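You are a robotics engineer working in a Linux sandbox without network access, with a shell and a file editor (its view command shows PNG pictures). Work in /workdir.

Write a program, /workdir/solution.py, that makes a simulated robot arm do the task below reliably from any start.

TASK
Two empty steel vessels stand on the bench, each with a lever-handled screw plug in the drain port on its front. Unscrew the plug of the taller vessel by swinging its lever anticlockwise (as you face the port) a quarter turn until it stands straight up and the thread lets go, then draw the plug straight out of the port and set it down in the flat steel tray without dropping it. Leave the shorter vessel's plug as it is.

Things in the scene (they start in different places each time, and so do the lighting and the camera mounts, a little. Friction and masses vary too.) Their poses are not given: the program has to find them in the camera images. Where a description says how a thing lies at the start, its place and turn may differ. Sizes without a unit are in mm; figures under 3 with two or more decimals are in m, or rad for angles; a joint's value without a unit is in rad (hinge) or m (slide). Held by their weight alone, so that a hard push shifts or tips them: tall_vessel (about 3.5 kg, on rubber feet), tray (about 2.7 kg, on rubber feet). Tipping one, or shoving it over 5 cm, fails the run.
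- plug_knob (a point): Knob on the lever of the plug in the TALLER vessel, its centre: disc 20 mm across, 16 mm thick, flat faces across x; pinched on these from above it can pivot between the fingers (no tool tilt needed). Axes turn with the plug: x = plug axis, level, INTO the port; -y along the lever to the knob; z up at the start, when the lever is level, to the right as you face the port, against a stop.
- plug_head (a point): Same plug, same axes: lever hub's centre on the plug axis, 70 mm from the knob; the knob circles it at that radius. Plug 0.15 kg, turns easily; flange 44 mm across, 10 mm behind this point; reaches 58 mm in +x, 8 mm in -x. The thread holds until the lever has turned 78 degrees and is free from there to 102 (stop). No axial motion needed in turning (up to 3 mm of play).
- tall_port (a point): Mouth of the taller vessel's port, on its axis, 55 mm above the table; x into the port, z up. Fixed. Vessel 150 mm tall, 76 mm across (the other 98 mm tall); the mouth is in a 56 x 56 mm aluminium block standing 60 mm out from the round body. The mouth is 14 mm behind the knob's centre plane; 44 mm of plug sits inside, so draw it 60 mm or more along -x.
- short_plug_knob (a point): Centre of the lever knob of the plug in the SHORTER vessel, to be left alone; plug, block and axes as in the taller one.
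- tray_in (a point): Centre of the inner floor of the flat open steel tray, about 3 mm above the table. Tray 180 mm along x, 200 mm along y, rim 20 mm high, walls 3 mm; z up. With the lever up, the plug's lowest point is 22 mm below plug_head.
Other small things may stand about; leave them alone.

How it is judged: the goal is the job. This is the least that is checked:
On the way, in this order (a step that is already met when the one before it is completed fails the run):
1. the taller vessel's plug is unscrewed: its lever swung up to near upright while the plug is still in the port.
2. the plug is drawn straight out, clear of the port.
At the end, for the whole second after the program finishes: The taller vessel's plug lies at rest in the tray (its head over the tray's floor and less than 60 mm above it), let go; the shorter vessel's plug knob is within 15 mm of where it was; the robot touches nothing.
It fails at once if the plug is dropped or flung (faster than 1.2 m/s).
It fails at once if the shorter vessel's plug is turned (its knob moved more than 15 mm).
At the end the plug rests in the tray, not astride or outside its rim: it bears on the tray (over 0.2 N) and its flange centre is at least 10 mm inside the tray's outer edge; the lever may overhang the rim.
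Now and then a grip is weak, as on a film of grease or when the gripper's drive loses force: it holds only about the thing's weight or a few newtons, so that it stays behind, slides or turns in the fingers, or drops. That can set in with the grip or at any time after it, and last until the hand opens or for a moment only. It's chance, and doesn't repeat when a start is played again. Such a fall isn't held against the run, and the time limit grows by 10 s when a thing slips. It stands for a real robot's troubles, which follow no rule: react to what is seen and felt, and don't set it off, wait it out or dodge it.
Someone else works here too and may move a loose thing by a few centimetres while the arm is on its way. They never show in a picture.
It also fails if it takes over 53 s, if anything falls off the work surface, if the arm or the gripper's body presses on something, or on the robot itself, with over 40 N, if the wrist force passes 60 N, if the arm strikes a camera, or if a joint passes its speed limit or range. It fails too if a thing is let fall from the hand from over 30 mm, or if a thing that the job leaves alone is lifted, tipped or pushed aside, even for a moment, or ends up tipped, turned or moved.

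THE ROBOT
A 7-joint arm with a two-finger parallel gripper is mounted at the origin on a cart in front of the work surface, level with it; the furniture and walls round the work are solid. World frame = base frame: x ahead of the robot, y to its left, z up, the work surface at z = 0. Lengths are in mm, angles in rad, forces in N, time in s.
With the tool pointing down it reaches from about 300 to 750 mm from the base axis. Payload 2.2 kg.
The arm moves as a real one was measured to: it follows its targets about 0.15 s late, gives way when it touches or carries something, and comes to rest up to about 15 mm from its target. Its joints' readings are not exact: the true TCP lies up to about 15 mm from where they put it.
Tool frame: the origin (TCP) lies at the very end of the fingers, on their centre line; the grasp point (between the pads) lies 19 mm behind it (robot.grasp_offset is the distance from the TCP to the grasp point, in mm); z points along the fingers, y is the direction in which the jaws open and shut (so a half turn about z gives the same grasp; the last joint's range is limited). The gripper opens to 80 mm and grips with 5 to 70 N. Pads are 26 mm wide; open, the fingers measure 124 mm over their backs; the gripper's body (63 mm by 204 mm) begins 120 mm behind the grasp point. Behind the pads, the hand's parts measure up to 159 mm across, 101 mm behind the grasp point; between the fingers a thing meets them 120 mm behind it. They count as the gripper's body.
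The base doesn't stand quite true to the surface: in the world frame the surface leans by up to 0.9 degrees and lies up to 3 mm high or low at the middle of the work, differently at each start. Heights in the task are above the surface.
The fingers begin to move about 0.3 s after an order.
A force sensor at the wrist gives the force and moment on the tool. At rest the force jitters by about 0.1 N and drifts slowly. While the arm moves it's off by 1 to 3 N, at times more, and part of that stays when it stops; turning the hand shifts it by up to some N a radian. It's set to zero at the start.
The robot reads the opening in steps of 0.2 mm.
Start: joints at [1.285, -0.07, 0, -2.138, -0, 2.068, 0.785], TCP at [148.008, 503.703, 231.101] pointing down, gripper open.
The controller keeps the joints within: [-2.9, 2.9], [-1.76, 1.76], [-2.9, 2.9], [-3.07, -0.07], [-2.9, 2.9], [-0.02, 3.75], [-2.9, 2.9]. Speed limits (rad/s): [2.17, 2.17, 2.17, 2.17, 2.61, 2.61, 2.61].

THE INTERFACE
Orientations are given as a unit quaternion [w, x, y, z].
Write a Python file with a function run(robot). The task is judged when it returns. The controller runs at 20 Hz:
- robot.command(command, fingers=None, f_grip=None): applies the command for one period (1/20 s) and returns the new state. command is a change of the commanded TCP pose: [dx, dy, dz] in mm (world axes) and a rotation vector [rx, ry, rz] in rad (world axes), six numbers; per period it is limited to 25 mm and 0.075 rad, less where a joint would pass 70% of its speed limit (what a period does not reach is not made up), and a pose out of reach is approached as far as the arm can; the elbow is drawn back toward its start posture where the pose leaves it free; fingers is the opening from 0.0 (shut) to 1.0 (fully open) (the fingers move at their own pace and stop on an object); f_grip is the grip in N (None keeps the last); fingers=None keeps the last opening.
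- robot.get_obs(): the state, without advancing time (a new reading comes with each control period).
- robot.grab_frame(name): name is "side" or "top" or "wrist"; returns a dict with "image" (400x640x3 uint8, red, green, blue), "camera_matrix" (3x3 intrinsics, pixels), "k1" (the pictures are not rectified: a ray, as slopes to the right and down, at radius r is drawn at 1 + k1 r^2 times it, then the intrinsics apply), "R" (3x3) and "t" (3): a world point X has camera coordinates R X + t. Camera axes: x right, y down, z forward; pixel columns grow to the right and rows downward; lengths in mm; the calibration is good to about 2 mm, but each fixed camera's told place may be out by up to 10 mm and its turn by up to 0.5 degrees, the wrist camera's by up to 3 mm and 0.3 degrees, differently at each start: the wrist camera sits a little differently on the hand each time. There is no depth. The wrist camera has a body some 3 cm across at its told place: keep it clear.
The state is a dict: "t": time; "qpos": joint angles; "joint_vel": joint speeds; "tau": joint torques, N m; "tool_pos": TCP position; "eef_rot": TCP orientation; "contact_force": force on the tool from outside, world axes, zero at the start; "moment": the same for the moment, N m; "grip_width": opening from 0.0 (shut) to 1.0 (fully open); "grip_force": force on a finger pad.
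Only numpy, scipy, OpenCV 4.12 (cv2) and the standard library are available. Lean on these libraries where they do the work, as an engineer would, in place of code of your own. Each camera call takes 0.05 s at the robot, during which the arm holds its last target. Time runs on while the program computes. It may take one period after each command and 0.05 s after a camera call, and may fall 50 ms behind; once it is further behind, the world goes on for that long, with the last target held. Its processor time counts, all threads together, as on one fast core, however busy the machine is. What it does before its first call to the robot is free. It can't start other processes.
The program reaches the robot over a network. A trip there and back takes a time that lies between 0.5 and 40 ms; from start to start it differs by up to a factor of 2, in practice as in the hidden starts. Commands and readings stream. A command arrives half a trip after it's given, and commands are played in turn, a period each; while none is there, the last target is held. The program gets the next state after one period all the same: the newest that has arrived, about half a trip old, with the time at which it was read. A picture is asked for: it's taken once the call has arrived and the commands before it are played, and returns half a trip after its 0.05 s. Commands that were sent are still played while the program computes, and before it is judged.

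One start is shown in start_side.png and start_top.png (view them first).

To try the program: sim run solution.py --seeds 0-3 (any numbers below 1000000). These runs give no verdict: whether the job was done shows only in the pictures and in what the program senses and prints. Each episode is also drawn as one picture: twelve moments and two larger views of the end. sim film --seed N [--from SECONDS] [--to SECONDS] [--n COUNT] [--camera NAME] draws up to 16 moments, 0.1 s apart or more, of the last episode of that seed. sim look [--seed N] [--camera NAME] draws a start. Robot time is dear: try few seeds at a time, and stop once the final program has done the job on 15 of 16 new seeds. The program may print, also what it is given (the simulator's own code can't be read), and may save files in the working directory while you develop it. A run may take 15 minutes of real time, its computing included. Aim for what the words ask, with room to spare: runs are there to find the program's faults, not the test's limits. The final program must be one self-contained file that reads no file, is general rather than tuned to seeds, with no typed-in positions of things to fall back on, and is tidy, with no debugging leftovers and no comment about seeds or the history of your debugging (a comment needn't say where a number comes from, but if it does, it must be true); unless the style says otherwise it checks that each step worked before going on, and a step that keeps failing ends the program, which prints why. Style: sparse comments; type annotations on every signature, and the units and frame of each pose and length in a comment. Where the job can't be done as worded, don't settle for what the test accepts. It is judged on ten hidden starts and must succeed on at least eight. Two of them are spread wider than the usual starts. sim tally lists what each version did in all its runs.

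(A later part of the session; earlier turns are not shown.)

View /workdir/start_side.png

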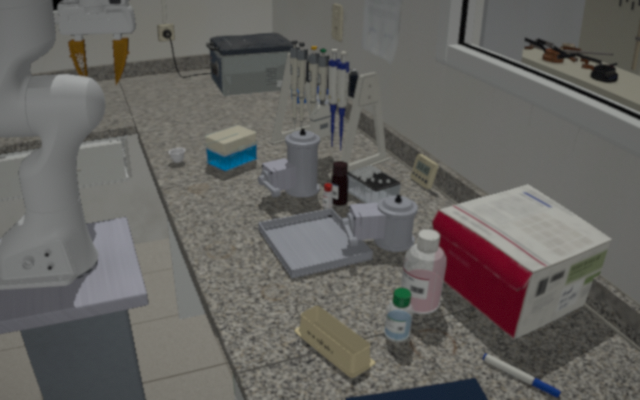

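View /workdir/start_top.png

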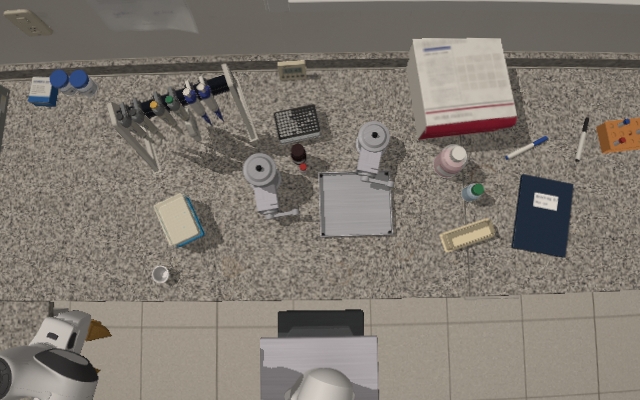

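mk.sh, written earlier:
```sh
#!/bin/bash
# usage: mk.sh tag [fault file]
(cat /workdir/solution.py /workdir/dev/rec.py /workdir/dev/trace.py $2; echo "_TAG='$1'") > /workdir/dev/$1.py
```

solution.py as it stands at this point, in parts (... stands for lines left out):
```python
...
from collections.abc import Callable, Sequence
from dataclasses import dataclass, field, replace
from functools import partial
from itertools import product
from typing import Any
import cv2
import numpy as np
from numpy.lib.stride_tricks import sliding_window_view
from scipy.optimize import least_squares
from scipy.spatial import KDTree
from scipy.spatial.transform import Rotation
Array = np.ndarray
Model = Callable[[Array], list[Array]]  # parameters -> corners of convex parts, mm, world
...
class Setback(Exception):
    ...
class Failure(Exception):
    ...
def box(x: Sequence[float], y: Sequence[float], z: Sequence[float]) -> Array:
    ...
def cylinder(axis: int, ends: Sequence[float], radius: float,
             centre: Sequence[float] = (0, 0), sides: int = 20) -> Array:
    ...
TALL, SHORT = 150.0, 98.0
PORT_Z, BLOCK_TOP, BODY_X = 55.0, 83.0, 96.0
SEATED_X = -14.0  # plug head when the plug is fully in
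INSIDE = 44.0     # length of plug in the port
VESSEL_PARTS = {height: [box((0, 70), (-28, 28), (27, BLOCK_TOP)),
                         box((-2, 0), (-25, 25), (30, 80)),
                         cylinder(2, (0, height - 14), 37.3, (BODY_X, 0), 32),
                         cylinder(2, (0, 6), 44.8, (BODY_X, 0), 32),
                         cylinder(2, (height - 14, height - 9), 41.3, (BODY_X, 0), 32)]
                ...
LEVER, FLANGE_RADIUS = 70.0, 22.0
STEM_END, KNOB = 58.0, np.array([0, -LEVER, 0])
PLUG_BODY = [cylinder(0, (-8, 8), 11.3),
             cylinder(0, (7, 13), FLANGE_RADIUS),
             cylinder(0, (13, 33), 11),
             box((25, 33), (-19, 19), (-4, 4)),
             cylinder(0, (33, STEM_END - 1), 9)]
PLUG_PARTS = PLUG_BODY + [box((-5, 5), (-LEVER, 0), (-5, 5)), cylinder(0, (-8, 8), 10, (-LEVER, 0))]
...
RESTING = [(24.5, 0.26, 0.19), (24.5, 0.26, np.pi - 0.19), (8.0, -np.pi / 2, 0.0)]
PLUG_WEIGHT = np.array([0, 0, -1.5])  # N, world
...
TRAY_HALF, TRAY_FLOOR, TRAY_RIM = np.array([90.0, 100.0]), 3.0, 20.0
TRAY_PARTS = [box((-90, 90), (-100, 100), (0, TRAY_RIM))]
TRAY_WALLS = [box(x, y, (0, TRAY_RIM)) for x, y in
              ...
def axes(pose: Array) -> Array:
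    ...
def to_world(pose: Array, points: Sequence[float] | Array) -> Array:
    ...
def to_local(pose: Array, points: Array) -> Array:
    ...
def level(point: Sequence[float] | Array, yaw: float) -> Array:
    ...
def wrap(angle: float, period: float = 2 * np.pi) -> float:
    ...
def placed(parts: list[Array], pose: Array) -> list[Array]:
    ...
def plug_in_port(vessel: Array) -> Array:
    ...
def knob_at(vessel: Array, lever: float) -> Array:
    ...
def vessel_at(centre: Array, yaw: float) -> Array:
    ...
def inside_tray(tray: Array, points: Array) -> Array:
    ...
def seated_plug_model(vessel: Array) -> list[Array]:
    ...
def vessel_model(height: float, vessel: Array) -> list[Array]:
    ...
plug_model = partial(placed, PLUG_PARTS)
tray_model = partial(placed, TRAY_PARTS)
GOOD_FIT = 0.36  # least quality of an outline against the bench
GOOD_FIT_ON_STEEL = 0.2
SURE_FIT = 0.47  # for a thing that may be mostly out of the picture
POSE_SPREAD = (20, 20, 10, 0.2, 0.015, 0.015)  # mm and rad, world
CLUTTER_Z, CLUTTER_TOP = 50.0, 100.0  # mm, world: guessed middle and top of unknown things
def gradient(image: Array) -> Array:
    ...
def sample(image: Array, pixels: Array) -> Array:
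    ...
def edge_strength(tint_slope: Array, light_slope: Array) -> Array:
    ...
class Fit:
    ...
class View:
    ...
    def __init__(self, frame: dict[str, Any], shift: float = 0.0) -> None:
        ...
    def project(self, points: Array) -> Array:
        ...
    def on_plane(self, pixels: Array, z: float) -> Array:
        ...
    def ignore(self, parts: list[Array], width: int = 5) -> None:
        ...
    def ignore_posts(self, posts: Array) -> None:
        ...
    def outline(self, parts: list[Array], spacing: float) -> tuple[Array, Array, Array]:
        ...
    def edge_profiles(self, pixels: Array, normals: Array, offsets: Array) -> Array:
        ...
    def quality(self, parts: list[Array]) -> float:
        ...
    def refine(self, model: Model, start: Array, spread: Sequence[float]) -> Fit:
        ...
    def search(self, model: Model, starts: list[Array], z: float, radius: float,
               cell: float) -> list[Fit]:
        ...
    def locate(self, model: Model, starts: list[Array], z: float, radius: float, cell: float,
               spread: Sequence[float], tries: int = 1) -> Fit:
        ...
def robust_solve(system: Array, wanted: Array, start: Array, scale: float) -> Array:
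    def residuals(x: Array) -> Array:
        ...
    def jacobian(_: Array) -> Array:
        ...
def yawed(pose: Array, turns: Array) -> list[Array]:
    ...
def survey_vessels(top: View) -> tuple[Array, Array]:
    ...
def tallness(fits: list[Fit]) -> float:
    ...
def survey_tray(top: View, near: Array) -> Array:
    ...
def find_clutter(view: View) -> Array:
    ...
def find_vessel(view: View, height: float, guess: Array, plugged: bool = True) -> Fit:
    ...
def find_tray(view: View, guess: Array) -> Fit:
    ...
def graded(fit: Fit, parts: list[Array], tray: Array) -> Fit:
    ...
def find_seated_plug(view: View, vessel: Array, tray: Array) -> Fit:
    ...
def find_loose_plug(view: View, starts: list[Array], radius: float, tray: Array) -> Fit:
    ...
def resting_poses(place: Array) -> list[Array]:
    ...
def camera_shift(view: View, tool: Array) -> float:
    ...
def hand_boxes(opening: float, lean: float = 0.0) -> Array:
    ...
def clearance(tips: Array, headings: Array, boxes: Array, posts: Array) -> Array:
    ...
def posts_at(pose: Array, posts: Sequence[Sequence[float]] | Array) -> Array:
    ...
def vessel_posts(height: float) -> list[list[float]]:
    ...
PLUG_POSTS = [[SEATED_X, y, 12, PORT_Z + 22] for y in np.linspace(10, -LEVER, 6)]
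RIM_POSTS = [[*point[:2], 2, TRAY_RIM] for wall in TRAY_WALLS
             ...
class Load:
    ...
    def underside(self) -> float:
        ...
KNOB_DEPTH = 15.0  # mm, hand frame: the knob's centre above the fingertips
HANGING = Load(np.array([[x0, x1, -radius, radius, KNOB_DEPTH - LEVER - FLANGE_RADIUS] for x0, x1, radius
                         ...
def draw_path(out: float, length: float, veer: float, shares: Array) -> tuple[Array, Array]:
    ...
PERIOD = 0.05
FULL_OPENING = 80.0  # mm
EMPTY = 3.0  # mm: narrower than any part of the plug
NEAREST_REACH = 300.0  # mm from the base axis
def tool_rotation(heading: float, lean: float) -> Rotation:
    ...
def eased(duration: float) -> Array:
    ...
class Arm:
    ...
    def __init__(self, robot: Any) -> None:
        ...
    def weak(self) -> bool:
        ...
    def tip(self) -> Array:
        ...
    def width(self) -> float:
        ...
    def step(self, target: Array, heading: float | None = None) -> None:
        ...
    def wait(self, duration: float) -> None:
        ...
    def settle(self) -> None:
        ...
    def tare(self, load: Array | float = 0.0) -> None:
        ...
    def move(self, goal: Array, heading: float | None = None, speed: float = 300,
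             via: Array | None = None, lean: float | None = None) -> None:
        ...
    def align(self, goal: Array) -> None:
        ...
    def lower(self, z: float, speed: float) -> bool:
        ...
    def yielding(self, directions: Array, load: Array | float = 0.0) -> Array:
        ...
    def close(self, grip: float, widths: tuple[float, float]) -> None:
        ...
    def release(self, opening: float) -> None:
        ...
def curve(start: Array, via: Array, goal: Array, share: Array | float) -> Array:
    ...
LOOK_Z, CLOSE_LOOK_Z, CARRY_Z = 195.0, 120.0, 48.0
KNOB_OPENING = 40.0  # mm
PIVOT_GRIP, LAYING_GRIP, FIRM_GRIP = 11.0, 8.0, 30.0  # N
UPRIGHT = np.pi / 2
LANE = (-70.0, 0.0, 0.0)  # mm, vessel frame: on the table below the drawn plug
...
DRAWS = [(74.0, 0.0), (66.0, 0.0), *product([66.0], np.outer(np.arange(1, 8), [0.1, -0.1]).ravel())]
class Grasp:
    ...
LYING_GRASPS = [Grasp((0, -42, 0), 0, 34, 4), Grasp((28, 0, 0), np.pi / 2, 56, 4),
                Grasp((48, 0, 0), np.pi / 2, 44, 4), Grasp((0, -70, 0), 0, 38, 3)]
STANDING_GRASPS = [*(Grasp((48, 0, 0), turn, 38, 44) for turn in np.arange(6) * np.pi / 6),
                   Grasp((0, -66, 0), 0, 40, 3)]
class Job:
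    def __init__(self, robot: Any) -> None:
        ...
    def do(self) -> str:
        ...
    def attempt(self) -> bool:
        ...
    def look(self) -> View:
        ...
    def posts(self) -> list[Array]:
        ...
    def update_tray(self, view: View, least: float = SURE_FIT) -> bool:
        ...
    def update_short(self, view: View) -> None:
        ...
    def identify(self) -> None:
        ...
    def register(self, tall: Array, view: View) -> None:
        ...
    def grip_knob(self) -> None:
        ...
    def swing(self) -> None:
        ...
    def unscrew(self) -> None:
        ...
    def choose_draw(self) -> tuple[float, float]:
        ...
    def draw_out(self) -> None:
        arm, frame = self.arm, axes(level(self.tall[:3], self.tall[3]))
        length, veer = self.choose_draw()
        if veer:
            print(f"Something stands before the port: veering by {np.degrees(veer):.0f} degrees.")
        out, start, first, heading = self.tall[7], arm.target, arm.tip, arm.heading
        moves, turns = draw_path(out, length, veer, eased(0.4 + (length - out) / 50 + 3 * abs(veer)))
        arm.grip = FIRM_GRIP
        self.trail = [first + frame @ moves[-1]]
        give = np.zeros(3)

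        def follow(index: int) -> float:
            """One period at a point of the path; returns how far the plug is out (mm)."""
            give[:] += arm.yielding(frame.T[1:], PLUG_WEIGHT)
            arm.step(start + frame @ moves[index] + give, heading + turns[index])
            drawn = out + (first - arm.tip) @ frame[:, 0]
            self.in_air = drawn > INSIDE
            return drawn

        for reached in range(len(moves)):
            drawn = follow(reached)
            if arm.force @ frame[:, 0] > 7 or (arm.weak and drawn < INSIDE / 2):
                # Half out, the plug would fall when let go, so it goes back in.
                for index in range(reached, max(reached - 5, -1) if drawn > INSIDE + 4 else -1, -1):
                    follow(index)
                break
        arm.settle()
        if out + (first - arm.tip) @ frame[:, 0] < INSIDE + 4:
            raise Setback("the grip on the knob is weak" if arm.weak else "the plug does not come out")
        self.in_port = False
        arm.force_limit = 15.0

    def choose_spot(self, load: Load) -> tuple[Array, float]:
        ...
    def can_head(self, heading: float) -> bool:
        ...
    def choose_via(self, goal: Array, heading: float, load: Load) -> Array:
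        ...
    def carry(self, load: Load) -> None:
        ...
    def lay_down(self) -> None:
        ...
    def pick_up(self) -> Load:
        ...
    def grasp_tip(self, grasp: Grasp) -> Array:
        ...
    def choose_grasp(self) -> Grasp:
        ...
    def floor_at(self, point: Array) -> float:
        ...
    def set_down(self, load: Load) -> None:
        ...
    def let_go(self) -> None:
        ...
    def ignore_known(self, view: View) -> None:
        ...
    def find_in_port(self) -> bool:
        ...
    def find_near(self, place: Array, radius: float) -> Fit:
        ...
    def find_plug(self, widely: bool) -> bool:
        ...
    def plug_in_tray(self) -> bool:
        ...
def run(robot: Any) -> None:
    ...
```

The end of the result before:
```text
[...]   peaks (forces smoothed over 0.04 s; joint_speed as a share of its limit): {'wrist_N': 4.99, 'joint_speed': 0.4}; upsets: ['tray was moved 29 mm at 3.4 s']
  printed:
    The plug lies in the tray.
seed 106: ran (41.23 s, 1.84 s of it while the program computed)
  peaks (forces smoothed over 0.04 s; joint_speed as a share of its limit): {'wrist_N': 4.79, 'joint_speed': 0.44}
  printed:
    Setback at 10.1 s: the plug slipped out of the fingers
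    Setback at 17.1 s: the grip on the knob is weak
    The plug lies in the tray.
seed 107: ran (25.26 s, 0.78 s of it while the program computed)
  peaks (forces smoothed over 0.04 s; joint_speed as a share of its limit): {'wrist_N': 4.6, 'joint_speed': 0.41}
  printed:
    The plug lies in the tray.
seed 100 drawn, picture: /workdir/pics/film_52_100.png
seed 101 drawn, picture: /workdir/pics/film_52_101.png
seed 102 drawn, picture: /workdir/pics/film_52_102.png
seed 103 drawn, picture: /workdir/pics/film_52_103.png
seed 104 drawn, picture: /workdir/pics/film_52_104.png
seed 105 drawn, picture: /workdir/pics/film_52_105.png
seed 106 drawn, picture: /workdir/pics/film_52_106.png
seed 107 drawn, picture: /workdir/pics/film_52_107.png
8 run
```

```bash
cd /workdir; sim film --seed 106 --from 8 --to 19 --n 12 --camera wrist; sim film --seed 103 --from 12 --to 17.5 --n 12 --camera wrist
```

```text
picture: /workdir/pics/part_2_106.png
picture: /workdir/pics/part_3_103.png
```

View /workdir/pics/part_2_106.png

View /workdir/pics/part_3_103.png

```bash
cd /workdir; dev/mk.sh g; sim run dev/g.py --seeds 103,106,4,6 | cut -c1-200
```

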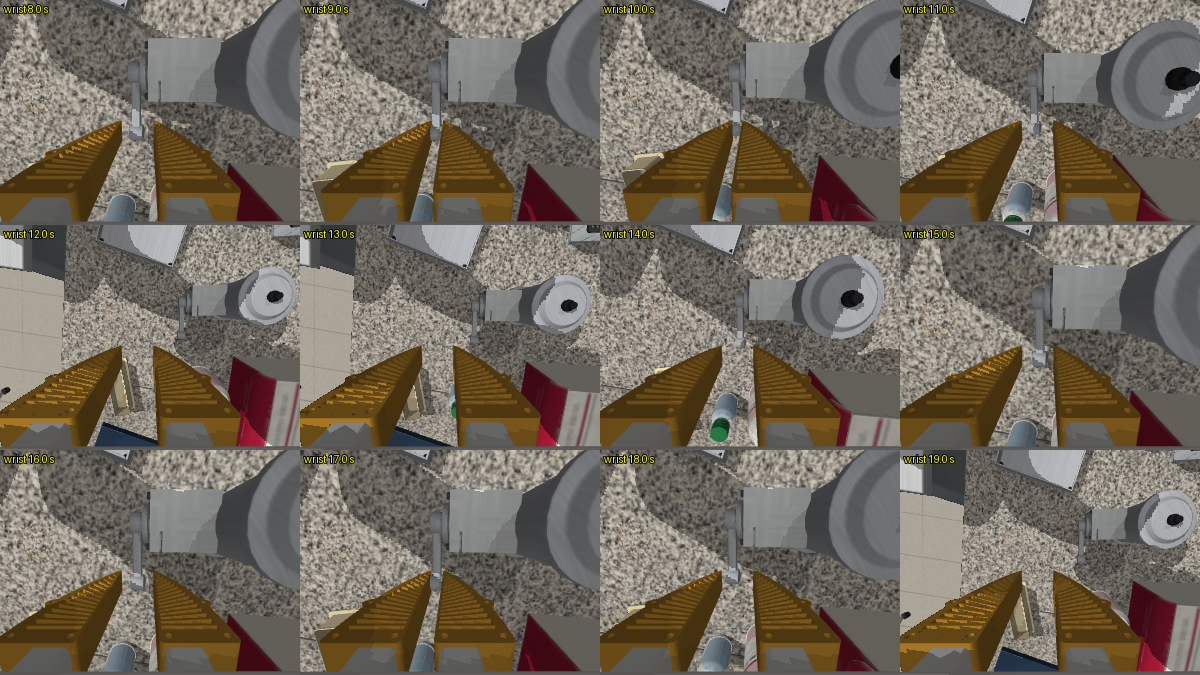

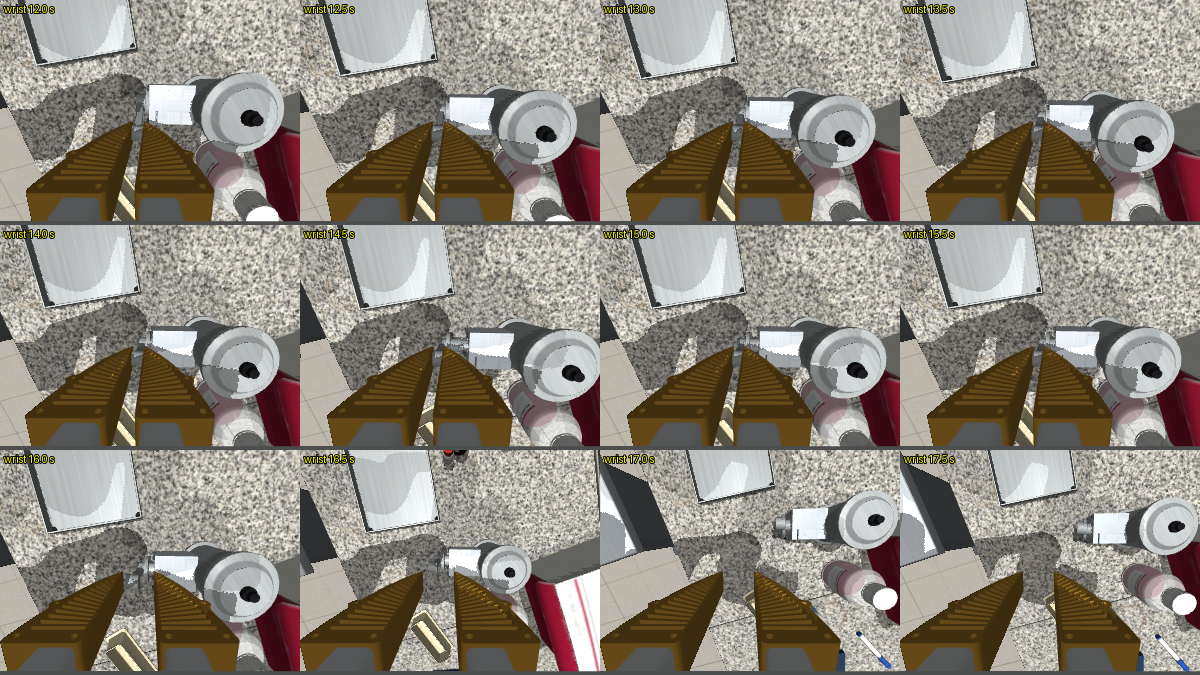

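```text
seed 103: ran (27.14 s, 1.67 s of it while the program computed)
  peaks (forces smoothed over 0.04 s; joint_speed as a share of its limit): {'wrist_N': 5.06, 'joint_speed': 0.39}; upsets: ['tray was moved 18 mm at 2.2 s']
  printed:
     identify  t=3.8 Fmax=3.6 F=[0.3 0.  0.1] w=39.9 g=0 tip=[ 467. -252.  194.] tall [ 534.8 -223.5    6.5] [-16.5  -2.4  -0.8   0. ] out 0.0 vess:0.53 vess:0.40
     grip_knob t=8.9 Fmax=3.2 F=[-1.3  0.4  0.7] w=14.6 g=11 tip=[ 501. -286.   44.] tall [ 535.4 -222.2    4.3] [-16.5  -2.   -0.3   0. ] out 0.0 vess:0.52
     swing     t=12.2 Fmax=5.3 F=[-1.5 -2.4  1.7] w=14.3 g=11 tip=[ 519. -220.  119.] tall [ 535.4 -222.2    4.3] [-16.5  -2.   -0.3  88.4] out 0.0 
     unscrew   t=12.5 Fmax=5.3 F=[-1.4 -2.1  1.6] w=14.3 g=11 tip=[ 520. -217.  119.] tall [ 535.4 -222.2    4.3] [-16.5  -2.   -0.3  88.2] out 0.0 
     draw_out  t=14.8 Fmax=3.3 F=[ 0.1 -0.1 -1.2] w=13.6 g=30 tip=[ 441. -190.  120.]  draw74,0.0
     carry     t=18.8 Fmax=3.3 F=[-0.2  0.1 -1. ] w=13.6 g=30 tip=[451.  23. 130.] tray [463.7 -20.1   2.4] -6 head -6 tray:0.60 tray:0.60
     lay_down  t=23.5 Fmax=8.1 F=[-0.  -0.2  1.1] w=14.8 g=8 tip=[445. -82.  15.]  
     let_go    t=25.0 Fmax=3.3 F=[-0.5  1.   1.1] w=39.9 g=0 tip=[457. -80. 185.]  
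     find_plug t=25.6 Fmax=1.7 F=[ 0.4 -0.  -0.4] w=39.9 g=0 tip=[452. -80. 198.] loose [460.3 -21.9  30. ] [352.  17.  12.] in [82. 36. 32.] tray:0.58 loos:1.67
    The plug lies in the tray.
    saved g_56421
seed 106: ran (26.32 s, 1.32 s of it while the program computed)
  peaks (forces smoothed over 0.04 s; joint_speed as a share of its limit): {'wrist_N': 5.07, 'joint_speed': 0.44}
  printed:
     identify  t=4.2 Fmax=3.8 F=[-0.3 -0.4  0.1] w=39.9 g=0 tip=[ 520. -263.  190.] tall [ 552.2 -185.2    8.2] [10.1 -2.  -0.2  0. ] out 0.0 vess:0.64 vess:0.45
     grip_knob t=8.8 Fmax=4.0 F=[-0.1 -0.1  0.3] w=14.6 g=11 tip=[ 551. -256.   46.] tall [ 553.5 -184.6    7. ] [10.2 -1.8 -0.2  0. ] out 0.0 vess:0.63
     swing     t=12.3 Fmax=4.9 F=[-0.4 -2.9  1.4] w=14.3 g=11 tip=[ 539. -189.  121.] tall [ 553.5 -184.6    7. ] [10.2 -1.8 -0.2 88.8] out 0.0 
     unscrew   t=12.6 Fmax=4.9 F=[ 0.1 -2.6  1.3] w=14.3 g=11 tip=[ 538. -185.  121.] tall [ 553.5 -184.6    7. ] [10.2 -1.8 -0.2 89.1] out 0.0 
     draw_out  t=14.9 Fmax=3.3 F=[ 0.2 -0.6 -1.1] w=13.6 g=30 tip=[ 459. -193.  121.]  draw74,0.0
     carry     t=17.9 Fmax=5.3 F=[ 0.2 -0.4 -1.1] w=13.6 g=30 tip=[433.  42. 133.] tray [442.2   2.4   5.9] -10 head -10 tray:0.67
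     lay_down  t=22.7 Fmax=4.1 F=[-0.7  0.1  1. ] w=14.8 g=8 tip=[417. -53.  17.]  
     let_go    t=24.2 Fmax=4.1 F=[-0.4 -0.7  1. ] w=39.9 g=0 tip=[429. -52. 187.]  
     find_plug t=24.7 Fmax=2.8 F=[-0.1  0.1 -0. ] w=39.9 g=0 tip=[424. -52. 201.] loose [431.3   8.1  33.2] [350.  13.  10.] in [90. 43. 38.] tray:0.60 loos:1.22
    The plug lies in the tray.
    saved g_55577
seed 4: ran (26.46 s, 1.81 s of it while the program computed)
  peaks (forces smoothed over 0.04 s; joint_speed as a share of its limit): {'wrist_N': 5.0, 'joint_speed': 0.44}
  printed:
     identify  t=2.6 Fmax=4.8 F=[-0.   0.4  0.1] w=39.9 g=0 tip=[450. 246. 195.] tall [533.8 294.   10.6] [-26.8  -1.8   0.    0. ] out 0.0 vess:0.67 vess:0.46
     grip_knob t=7.2 Fmax=4.2 F=[-0.  -0.5  0.6] w=14.6 g=11 tip=[487. 240.  48.] tall [533.1 294.2   8.7] [-26.5  -1.3  -0.1   0. ] out 0.0 vess:0.65
     swing     t=10.4 Fmax=5.5 F=[-1.6 -1.8  1. ] w=14.4 g=11 tip=[516. 302. 123.] tall [533.1 294.2   8.7] [-26.5  -1.3  -0.1  88.7] out 0.0 
     unscrew   t=10.7 Fmax=5.5 F=[-1.5 -1.7  1.3] w=14.4 g=11 tip=[518. 305. 123.] tall [533.1 294.2   8.7] [-26.5  -1.3  -0.1  89.2] out 0.0 
    Something stands before the port: veering by 40 degrees.
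     draw_out  t=15.0 Fmax=3.5 F=[ 0.3 -0.1 -1.8] w=13.6 g=30 tip=[430. 275. 124.]  draw66,0.7
     carry     t=18.1 Fmax=4.8 F=[ 0.3  0.3 -1.6] w=13.6 g=30 tip=[461.  48. 134.] tray [482.5   3.3   7.1] 6 head 6 tray:0.70
     lay_down  t=22.8 Fmax=6.3 F=[ 0.  -0.5  2. ] w=14.8 g=8 tip=[472. -65.  22.]  
     let_go    t=24.3 Fmax=4.0 F=[0.5 0.5 1.5] w=39.9 g=0 tip=[486. -60. 190.]  
     find_plug t=24.8 Fmax=2.3 F=[0.4 0.2 0.4] w=39.9 g=0 tip=[481. -59. 203.] loose [472.3  -3.2  34.6] [ 3. 15.  9.] in [88. 42. 29.] tray:0.70 loos:1.86
    The plug lies in the tray.
    saved g_56220
seed 6: ran (24.17 s, 1.32 s of it while the program computed)
  peaks (forces smoothed over 0.04 s; joint_speed as a share of its limit): {'wrist_N': 4.86, 'joint_speed': 0.41}
  printed:
     identify  t=2.4 Fmax=4.2 F=[-0.4  0.3 -0.1] w=39.9 g=0 tip=[391. 116. 195.] tall [442.8 189.2  15.1] [ 2.1 -1.7 -0.2  0. ] out 0.0 vess:0.65 vess:0.45
     grip_knob t=6.8 Fmax=4.0 F=[-0.4 -0.1  0.2] w=14.4 g=11 tip=[429. 120.  54.] tall [441.8 190.1  13.5] [ 2.5 -1.  -0.1  0. ] out 0.0 vess:0.62
     swing     t=10.3 Fmax=5.5 F=[-0.1 -2.   0.5] w=14.1 g=11 tip=[427. 188. 129.] tall [441.8 190.1  13.5] [ 2.5 -1.  -0.1 88.8] out 0.0 
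     unscrew   t=10.6 Fmax=5.5 F=[-0.5 -2.   1.2] w=14.1 g=11 tip=[427. 192. 129.] tall [441.8 190.1  13.5] [ 2.5 -1.  -0.1 86.5] out 0.0 
     draw_out  t=12.9 Fmax=3.2 F=[-0.   0.  -1.6] w=13.6 g=30 tip=[357. 190. 131.]  draw74,0.0
     carry     t=16.0 Fmax=3.6 F=[ 0.   0.5 -1.6] w=13.6 g=30 tip=[406. -25. 140.] tray [425.2 -64.1  11.8] 4 head 4 tray:0.66
     lay_down  t=20.6 Fmax=7.0 F=[-0.7 -0.4  1.8] w=14.6 g=8 tip=[ 413. -129.   25.]  
     let_go    t=22.1 Fmax=3.4 F=[-0.5  0.6  1.6] w=39.9 g=0 tip=[ 428. -127.  194.]  
     find_plug t=22.6 Fmax=2.1 F=[-0.5  0.  -0.2] w=39.9 g=0 tip=[ 423. -126.  207.] loose [412.7 -66.9  39.3] [ 4. 15. 10.] in [90. 44. 32.] tray:0.66 loos:1.76
    The plug lies in the tray.
    saved g_53834
seed 4 drawn, picture: /workdir/pics/film_56_4.png
seed 6 drawn, picture: /workdir/pics/film_56_6.png
seed 103 drawn, picture: /workdir/pics/film_56_103.png
seed 106 drawn, picture: /workdir/pics/film_56_106.png
4 run
```

```bash
cd /workdir; python3 - <<'E'
s=open('solution.py').read()
def rep(a,b,n=1):
    global s
    assert s.count(a)==n,(s.count(a),a)
    s=s.replace(a,b)
rep('''            if arm.force @ frame[:, 0] > 7 or (arm.weak and drawn < INSIDE / 2):
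''','''            weak = arm.weak and drawn < INSIDE / 2
            if weak or arm.force @ frame[:, 0] > 7:
''')
rep('''"the grip on the knob is weak" if arm.weak else''','''"the grip on the knob is weak" if weak else''')
open('solution.py','w').write(s)
E
sim run solution.py --seeds 200-207
```

```text
seed 200: ran (24.88 s, 1.49 s of it while the program computed)
  peaks (forces smoothed over 0.04 s; joint_speed as a share of its limit): {'wrist_N': 5.43, 'joint_speed': 0.41}
  printed:
    The plug lies in the tray.
seed 201: ran (31.54 s, 1.51 s of it while the program computed)
  peaks (forces smoothed over 0.04 s; joint_speed as a share of its limit): {'wrist_N': 4.99, 'joint_speed': 0.47}
  printed:
    Setback at 7.4 s: the grip on the knob is weak
    The plug lies in the tray.
seed 202: ran (24.04 s, 1.58 s of it while the program computed)
  peaks (forces smoothed over 0.04 s; joint_speed as a share of its limit): {'wrist_N': 5.34, 'joint_speed': 0.42}
  printed:
    The plug lies in the tray.
seed 203: ran (25.83 s, 1.9 s of it while the program computed)
  peaks (forces smoothed over 0.04 s; joint_speed as a share of its limit): {'wrist_N': 5.04, 'joint_speed': 0.43}; upsets: ['tray was moved 23 mm at 15.1 s']
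  printed:
    The plug lies in the tray.
seed 204: ran (30.77 s, 0.84 s of it while the program computed)
  peaks (forces smoothed over 0.04 s; joint_speed as a share of its limit): {'wrist_N': 5.0, 'joint_speed': 0.48}
  printed:
    Setback at 8.2 s: the plug slipped out of the fingers
    The plug lies in the tray.
seed 205: ran (26.47 s, 1.52 s of it while the program computed)
  peaks (forces smoothed over 0.04 s; joint_speed as a share of its limit): {'wrist_N': 4.89, 'joint_speed': 0.32}; upsets: ['tray was moved 21 mm at 3.3 s']
  printed:
    The plug lies in the tray.
seed 206: ran (25.85 s, 1.62 s of it while the program computed)
  peaks (forces smoothed over 0.04 s; joint_speed as a share of its limit): {'wrist_N': 4.42, 'joint_speed': 0.49}; upsets: ['tray was moved 22 mm at 15.0 s']
  printed:
    The plug lies in the tray.
seed 207: ran (25.82 s, 1.84 s of it while the program computed)
  peaks (forces smoothed over 0.04 s; joint_speed as a share of its limit): {'wrist_N': 4.81, 'joint_speed': 0.38}; upsets: ['tray was moved 16 mm at 2.7 s']
  printed:
    The plug lies in the tray.
seed 200 drawn, picture: /workdir/pics/film_64_200.png
seed 201 drawn, picture: /workdir/pics/film_64_201.png
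seed 202 drawn, picture: /workdir/pics/film_64_202.png
seed 203 drawn, picture: /workdir/pics/film_64_203.png
seed 204 drawn, picture: /workdir/pics/film_64_204.png
seed 205 drawn, picture: /workdir/pics/film_64_205.png
seed 206 drawn, picture: /workdir/pics/film_64_206.png
seed 207 drawn, picture: /workdir/pics/film_64_207.png
8 run
```

```bash
cd /workdir; sim run solution.py --seeds 208-215; python3 - <<'E'
import cv2,glob,numpy as np
ims=[]
for s in range(200,216):
    im=cv2.imread(glob.glob(f'/workdir/pics/film_*_{s}.png')[0])[675:]
    im=cv2.resize(im,None,fx=.55,fy=.55,interpolation=cv2.INTER_AREA); cv2.putText(im,str(s),(5,40),0,.8,(0,0,255),2); ims.append(im)
ims+= [np.zeros_like(ims[0])]*2
cv2.imwrite('/workdir/pics/final.png',np.vstack([np.hstack(ims[i:i+3]) for i in range(0,18,3)]))
E
sim tally
```

View /workdir/pics/final.png

```text
seed 208: ran (23.71 s, 0.9 s of it while the program computed)
  peaks (forces smoothed over 0.04 s; joint_speed as a share of its limit): {'wrist_N': 4.73, 'joint_speed': 0.38}
  printed:
    The plug lies in the tray.
seed 209: ran (27.55 s, 1.33 s of it while the program computed)
  peaks (forces smoothed over 0.04 s; joint_speed as a share of its limit): {'wrist_N': 4.48, 'joint_speed': 0.46}
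  printed:
    The plug lies in the tray.
seed 210: ran (27.01 s, 1.56 s of it while the program computed)
  peaks (forces smoothed over 0.04 s; joint_speed as a share of its limit): {'wrist_N': 4.92, 'joint_speed': 0.38}; upsets: ['tray was moved 23 mm at 11.1 s']
  printed:
    The plug lies in the tray.
seed 211: ran (24.92 s, 1.19 s of it while the program computed)
  peaks (forces smoothed over 0.04 s; joint_speed as a share of its limit): {'wrist_N': 5.3, 'joint_speed': 0.42}; upsets: ['tray was moved 22 mm at 3.2 s']
  printed:
    The plug lies in the tray.
seed 212: ran (25.57 s, 1.06 s of it while the program computed)
  peaks (forces smoothed over 0.04 s; joint_speed as a share of its limit): {'wrist_N': 4.99, 'joint_speed': 0.42}
  printed:
    The plug lies in the tray.
seed 213: ran (25.8 s, 1.08 s of it while the program computed)
  peaks (forces smoothed over 0.04 s; joint_speed as a share of its limit): {'wrist_N': 5.05, 'joint_speed': 0.44}
  printed:
    The plug lies in the tray.
seed 214: ran (24.8 s, 0.85 s of it while the program computed)
  peaks (forces smoothed over 0.04 s; joint_speed as a share of its limit): {'wrist_N': 4.73, 'joint_speed': 0.53}; upsets: ['tray was moved 24 mm at 2.0 s']
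  printed:
    The plug lies in the tray.
seed 215: ran (25.01 s, 1.61 s of it while the program computed)
  peaks (forces smoothed over 0.04 s; joint_speed as a share of its limit): {'wrist_N': 5.27, 'joint_speed': 0.44}; upsets: ['tray was moved 25 mm at 3.0 s']
  printed:
    The plug lies in the tray.
seed 208 drawn, picture: /workdir/pics/film_72_208.png
seed 209 drawn, picture: /workdir/pics/film_72_209.png
seed 210 drawn, picture: /workdir/pics/film_72_210.png
seed 211 drawn, picture: /workdir/pics/film_72_211.png
seed 212 drawn, picture: /workdir/pics/film_72_212.png
seed 213 drawn, picture: /workdir/pics/film_72_213.png
seed 214 drawn, picture: /workdir/pics/film_72_214.png
seed 215 drawn, picture: /workdir/pics/film_72_215.png
8 run
version 1, dev/probe0.py: 12 runs, on seeds 0-11; peak wrist force 0 N, highest fall 0 mm, largest shift of a thing to be left alone 1 mm
version 2, dev/probe1.py: 2 runs, on seeds 0-1; peak wrist force 4 N, highest fall 0 mm, largest shift of a thing to be left alone 1 mm
version 3, dev/probe2.py: 2 runs, on seeds 0-1; peak wrist force 12 N, highest fall 0 mm, largest shift of a thing to be left alone 1 mm
version 4, dev/a.py: 4 runs, on seeds 0-3; peak wrist force 27 N, highest fall 0 mm, largest shift of a thing to be left alone 1 mm
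version 5, dev/b.py: 4 runs, on seeds 2,4,7,9; peak wrist force 5 N, highest fall 0 mm, largest shift of a thing to be left alone 1 mm
version 6, dev/c.py: 4 runs, on seeds 0-1,3,7; peak wrist force 5 N, highest fall 24 mm, largest shift of a thing to be left alone 1 mm
version 7, dev/d.py: 4 runs, on seeds 0-3; peak wrist force 11 N, highest fall 21 mm, largest shift of a thing to be left alone 1 mm
version 8, dev/e.py: 8 runs, on seeds 12-19; peak wrist force 6 N, highest fall 0 mm, largest shift of a thing to be left alone 1 mm
version 9, dev/f.py: 4 runs, on seeds 0-1,7,9; peak wrist force 6 N, highest fall 14 mm, largest shift of a thing to be left alone 1 mm
version 10, solution.py: 8 runs, on seeds 100-107; peak wrist force 5 N, highest fall 0 mm, largest shift of a thing to be left alone 1 mm
version 11, dev/g.py: 4 runs, on seeds 4,6,103,106; peak wrist force 5 N, highest fall 0 mm, largest shift of a thing to be left alone 1 mm
version 12, solution.py as it stands: 16 runs, on seeds 200-215; peak wrist force 5 N, highest fall 0 mm, largest shift of a thing to be left alone 1 mm
```

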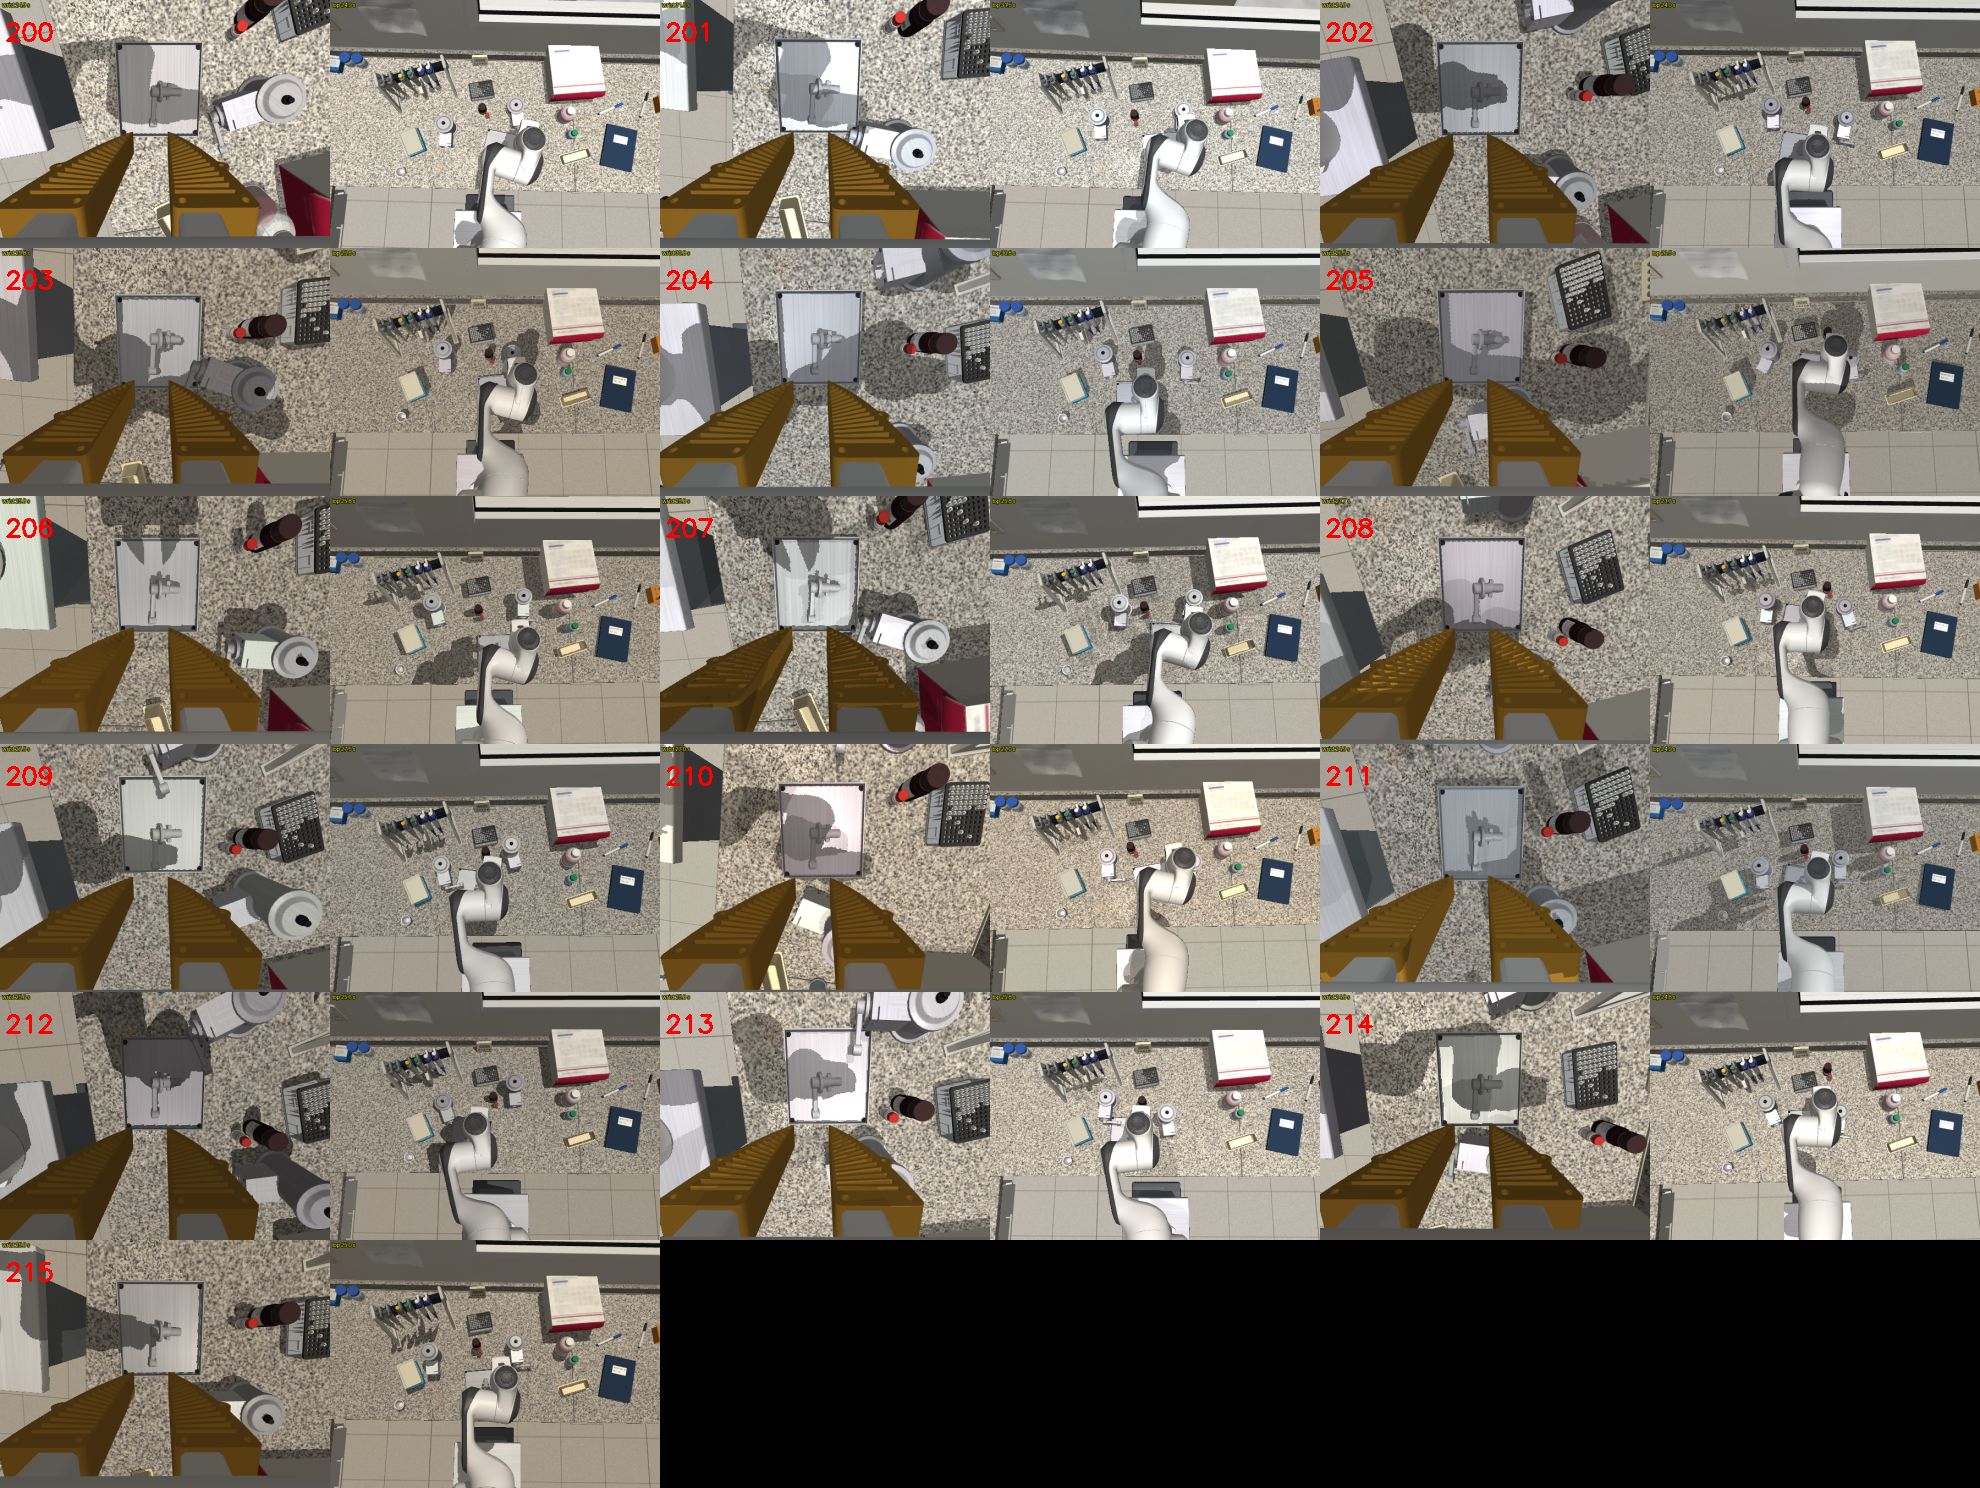

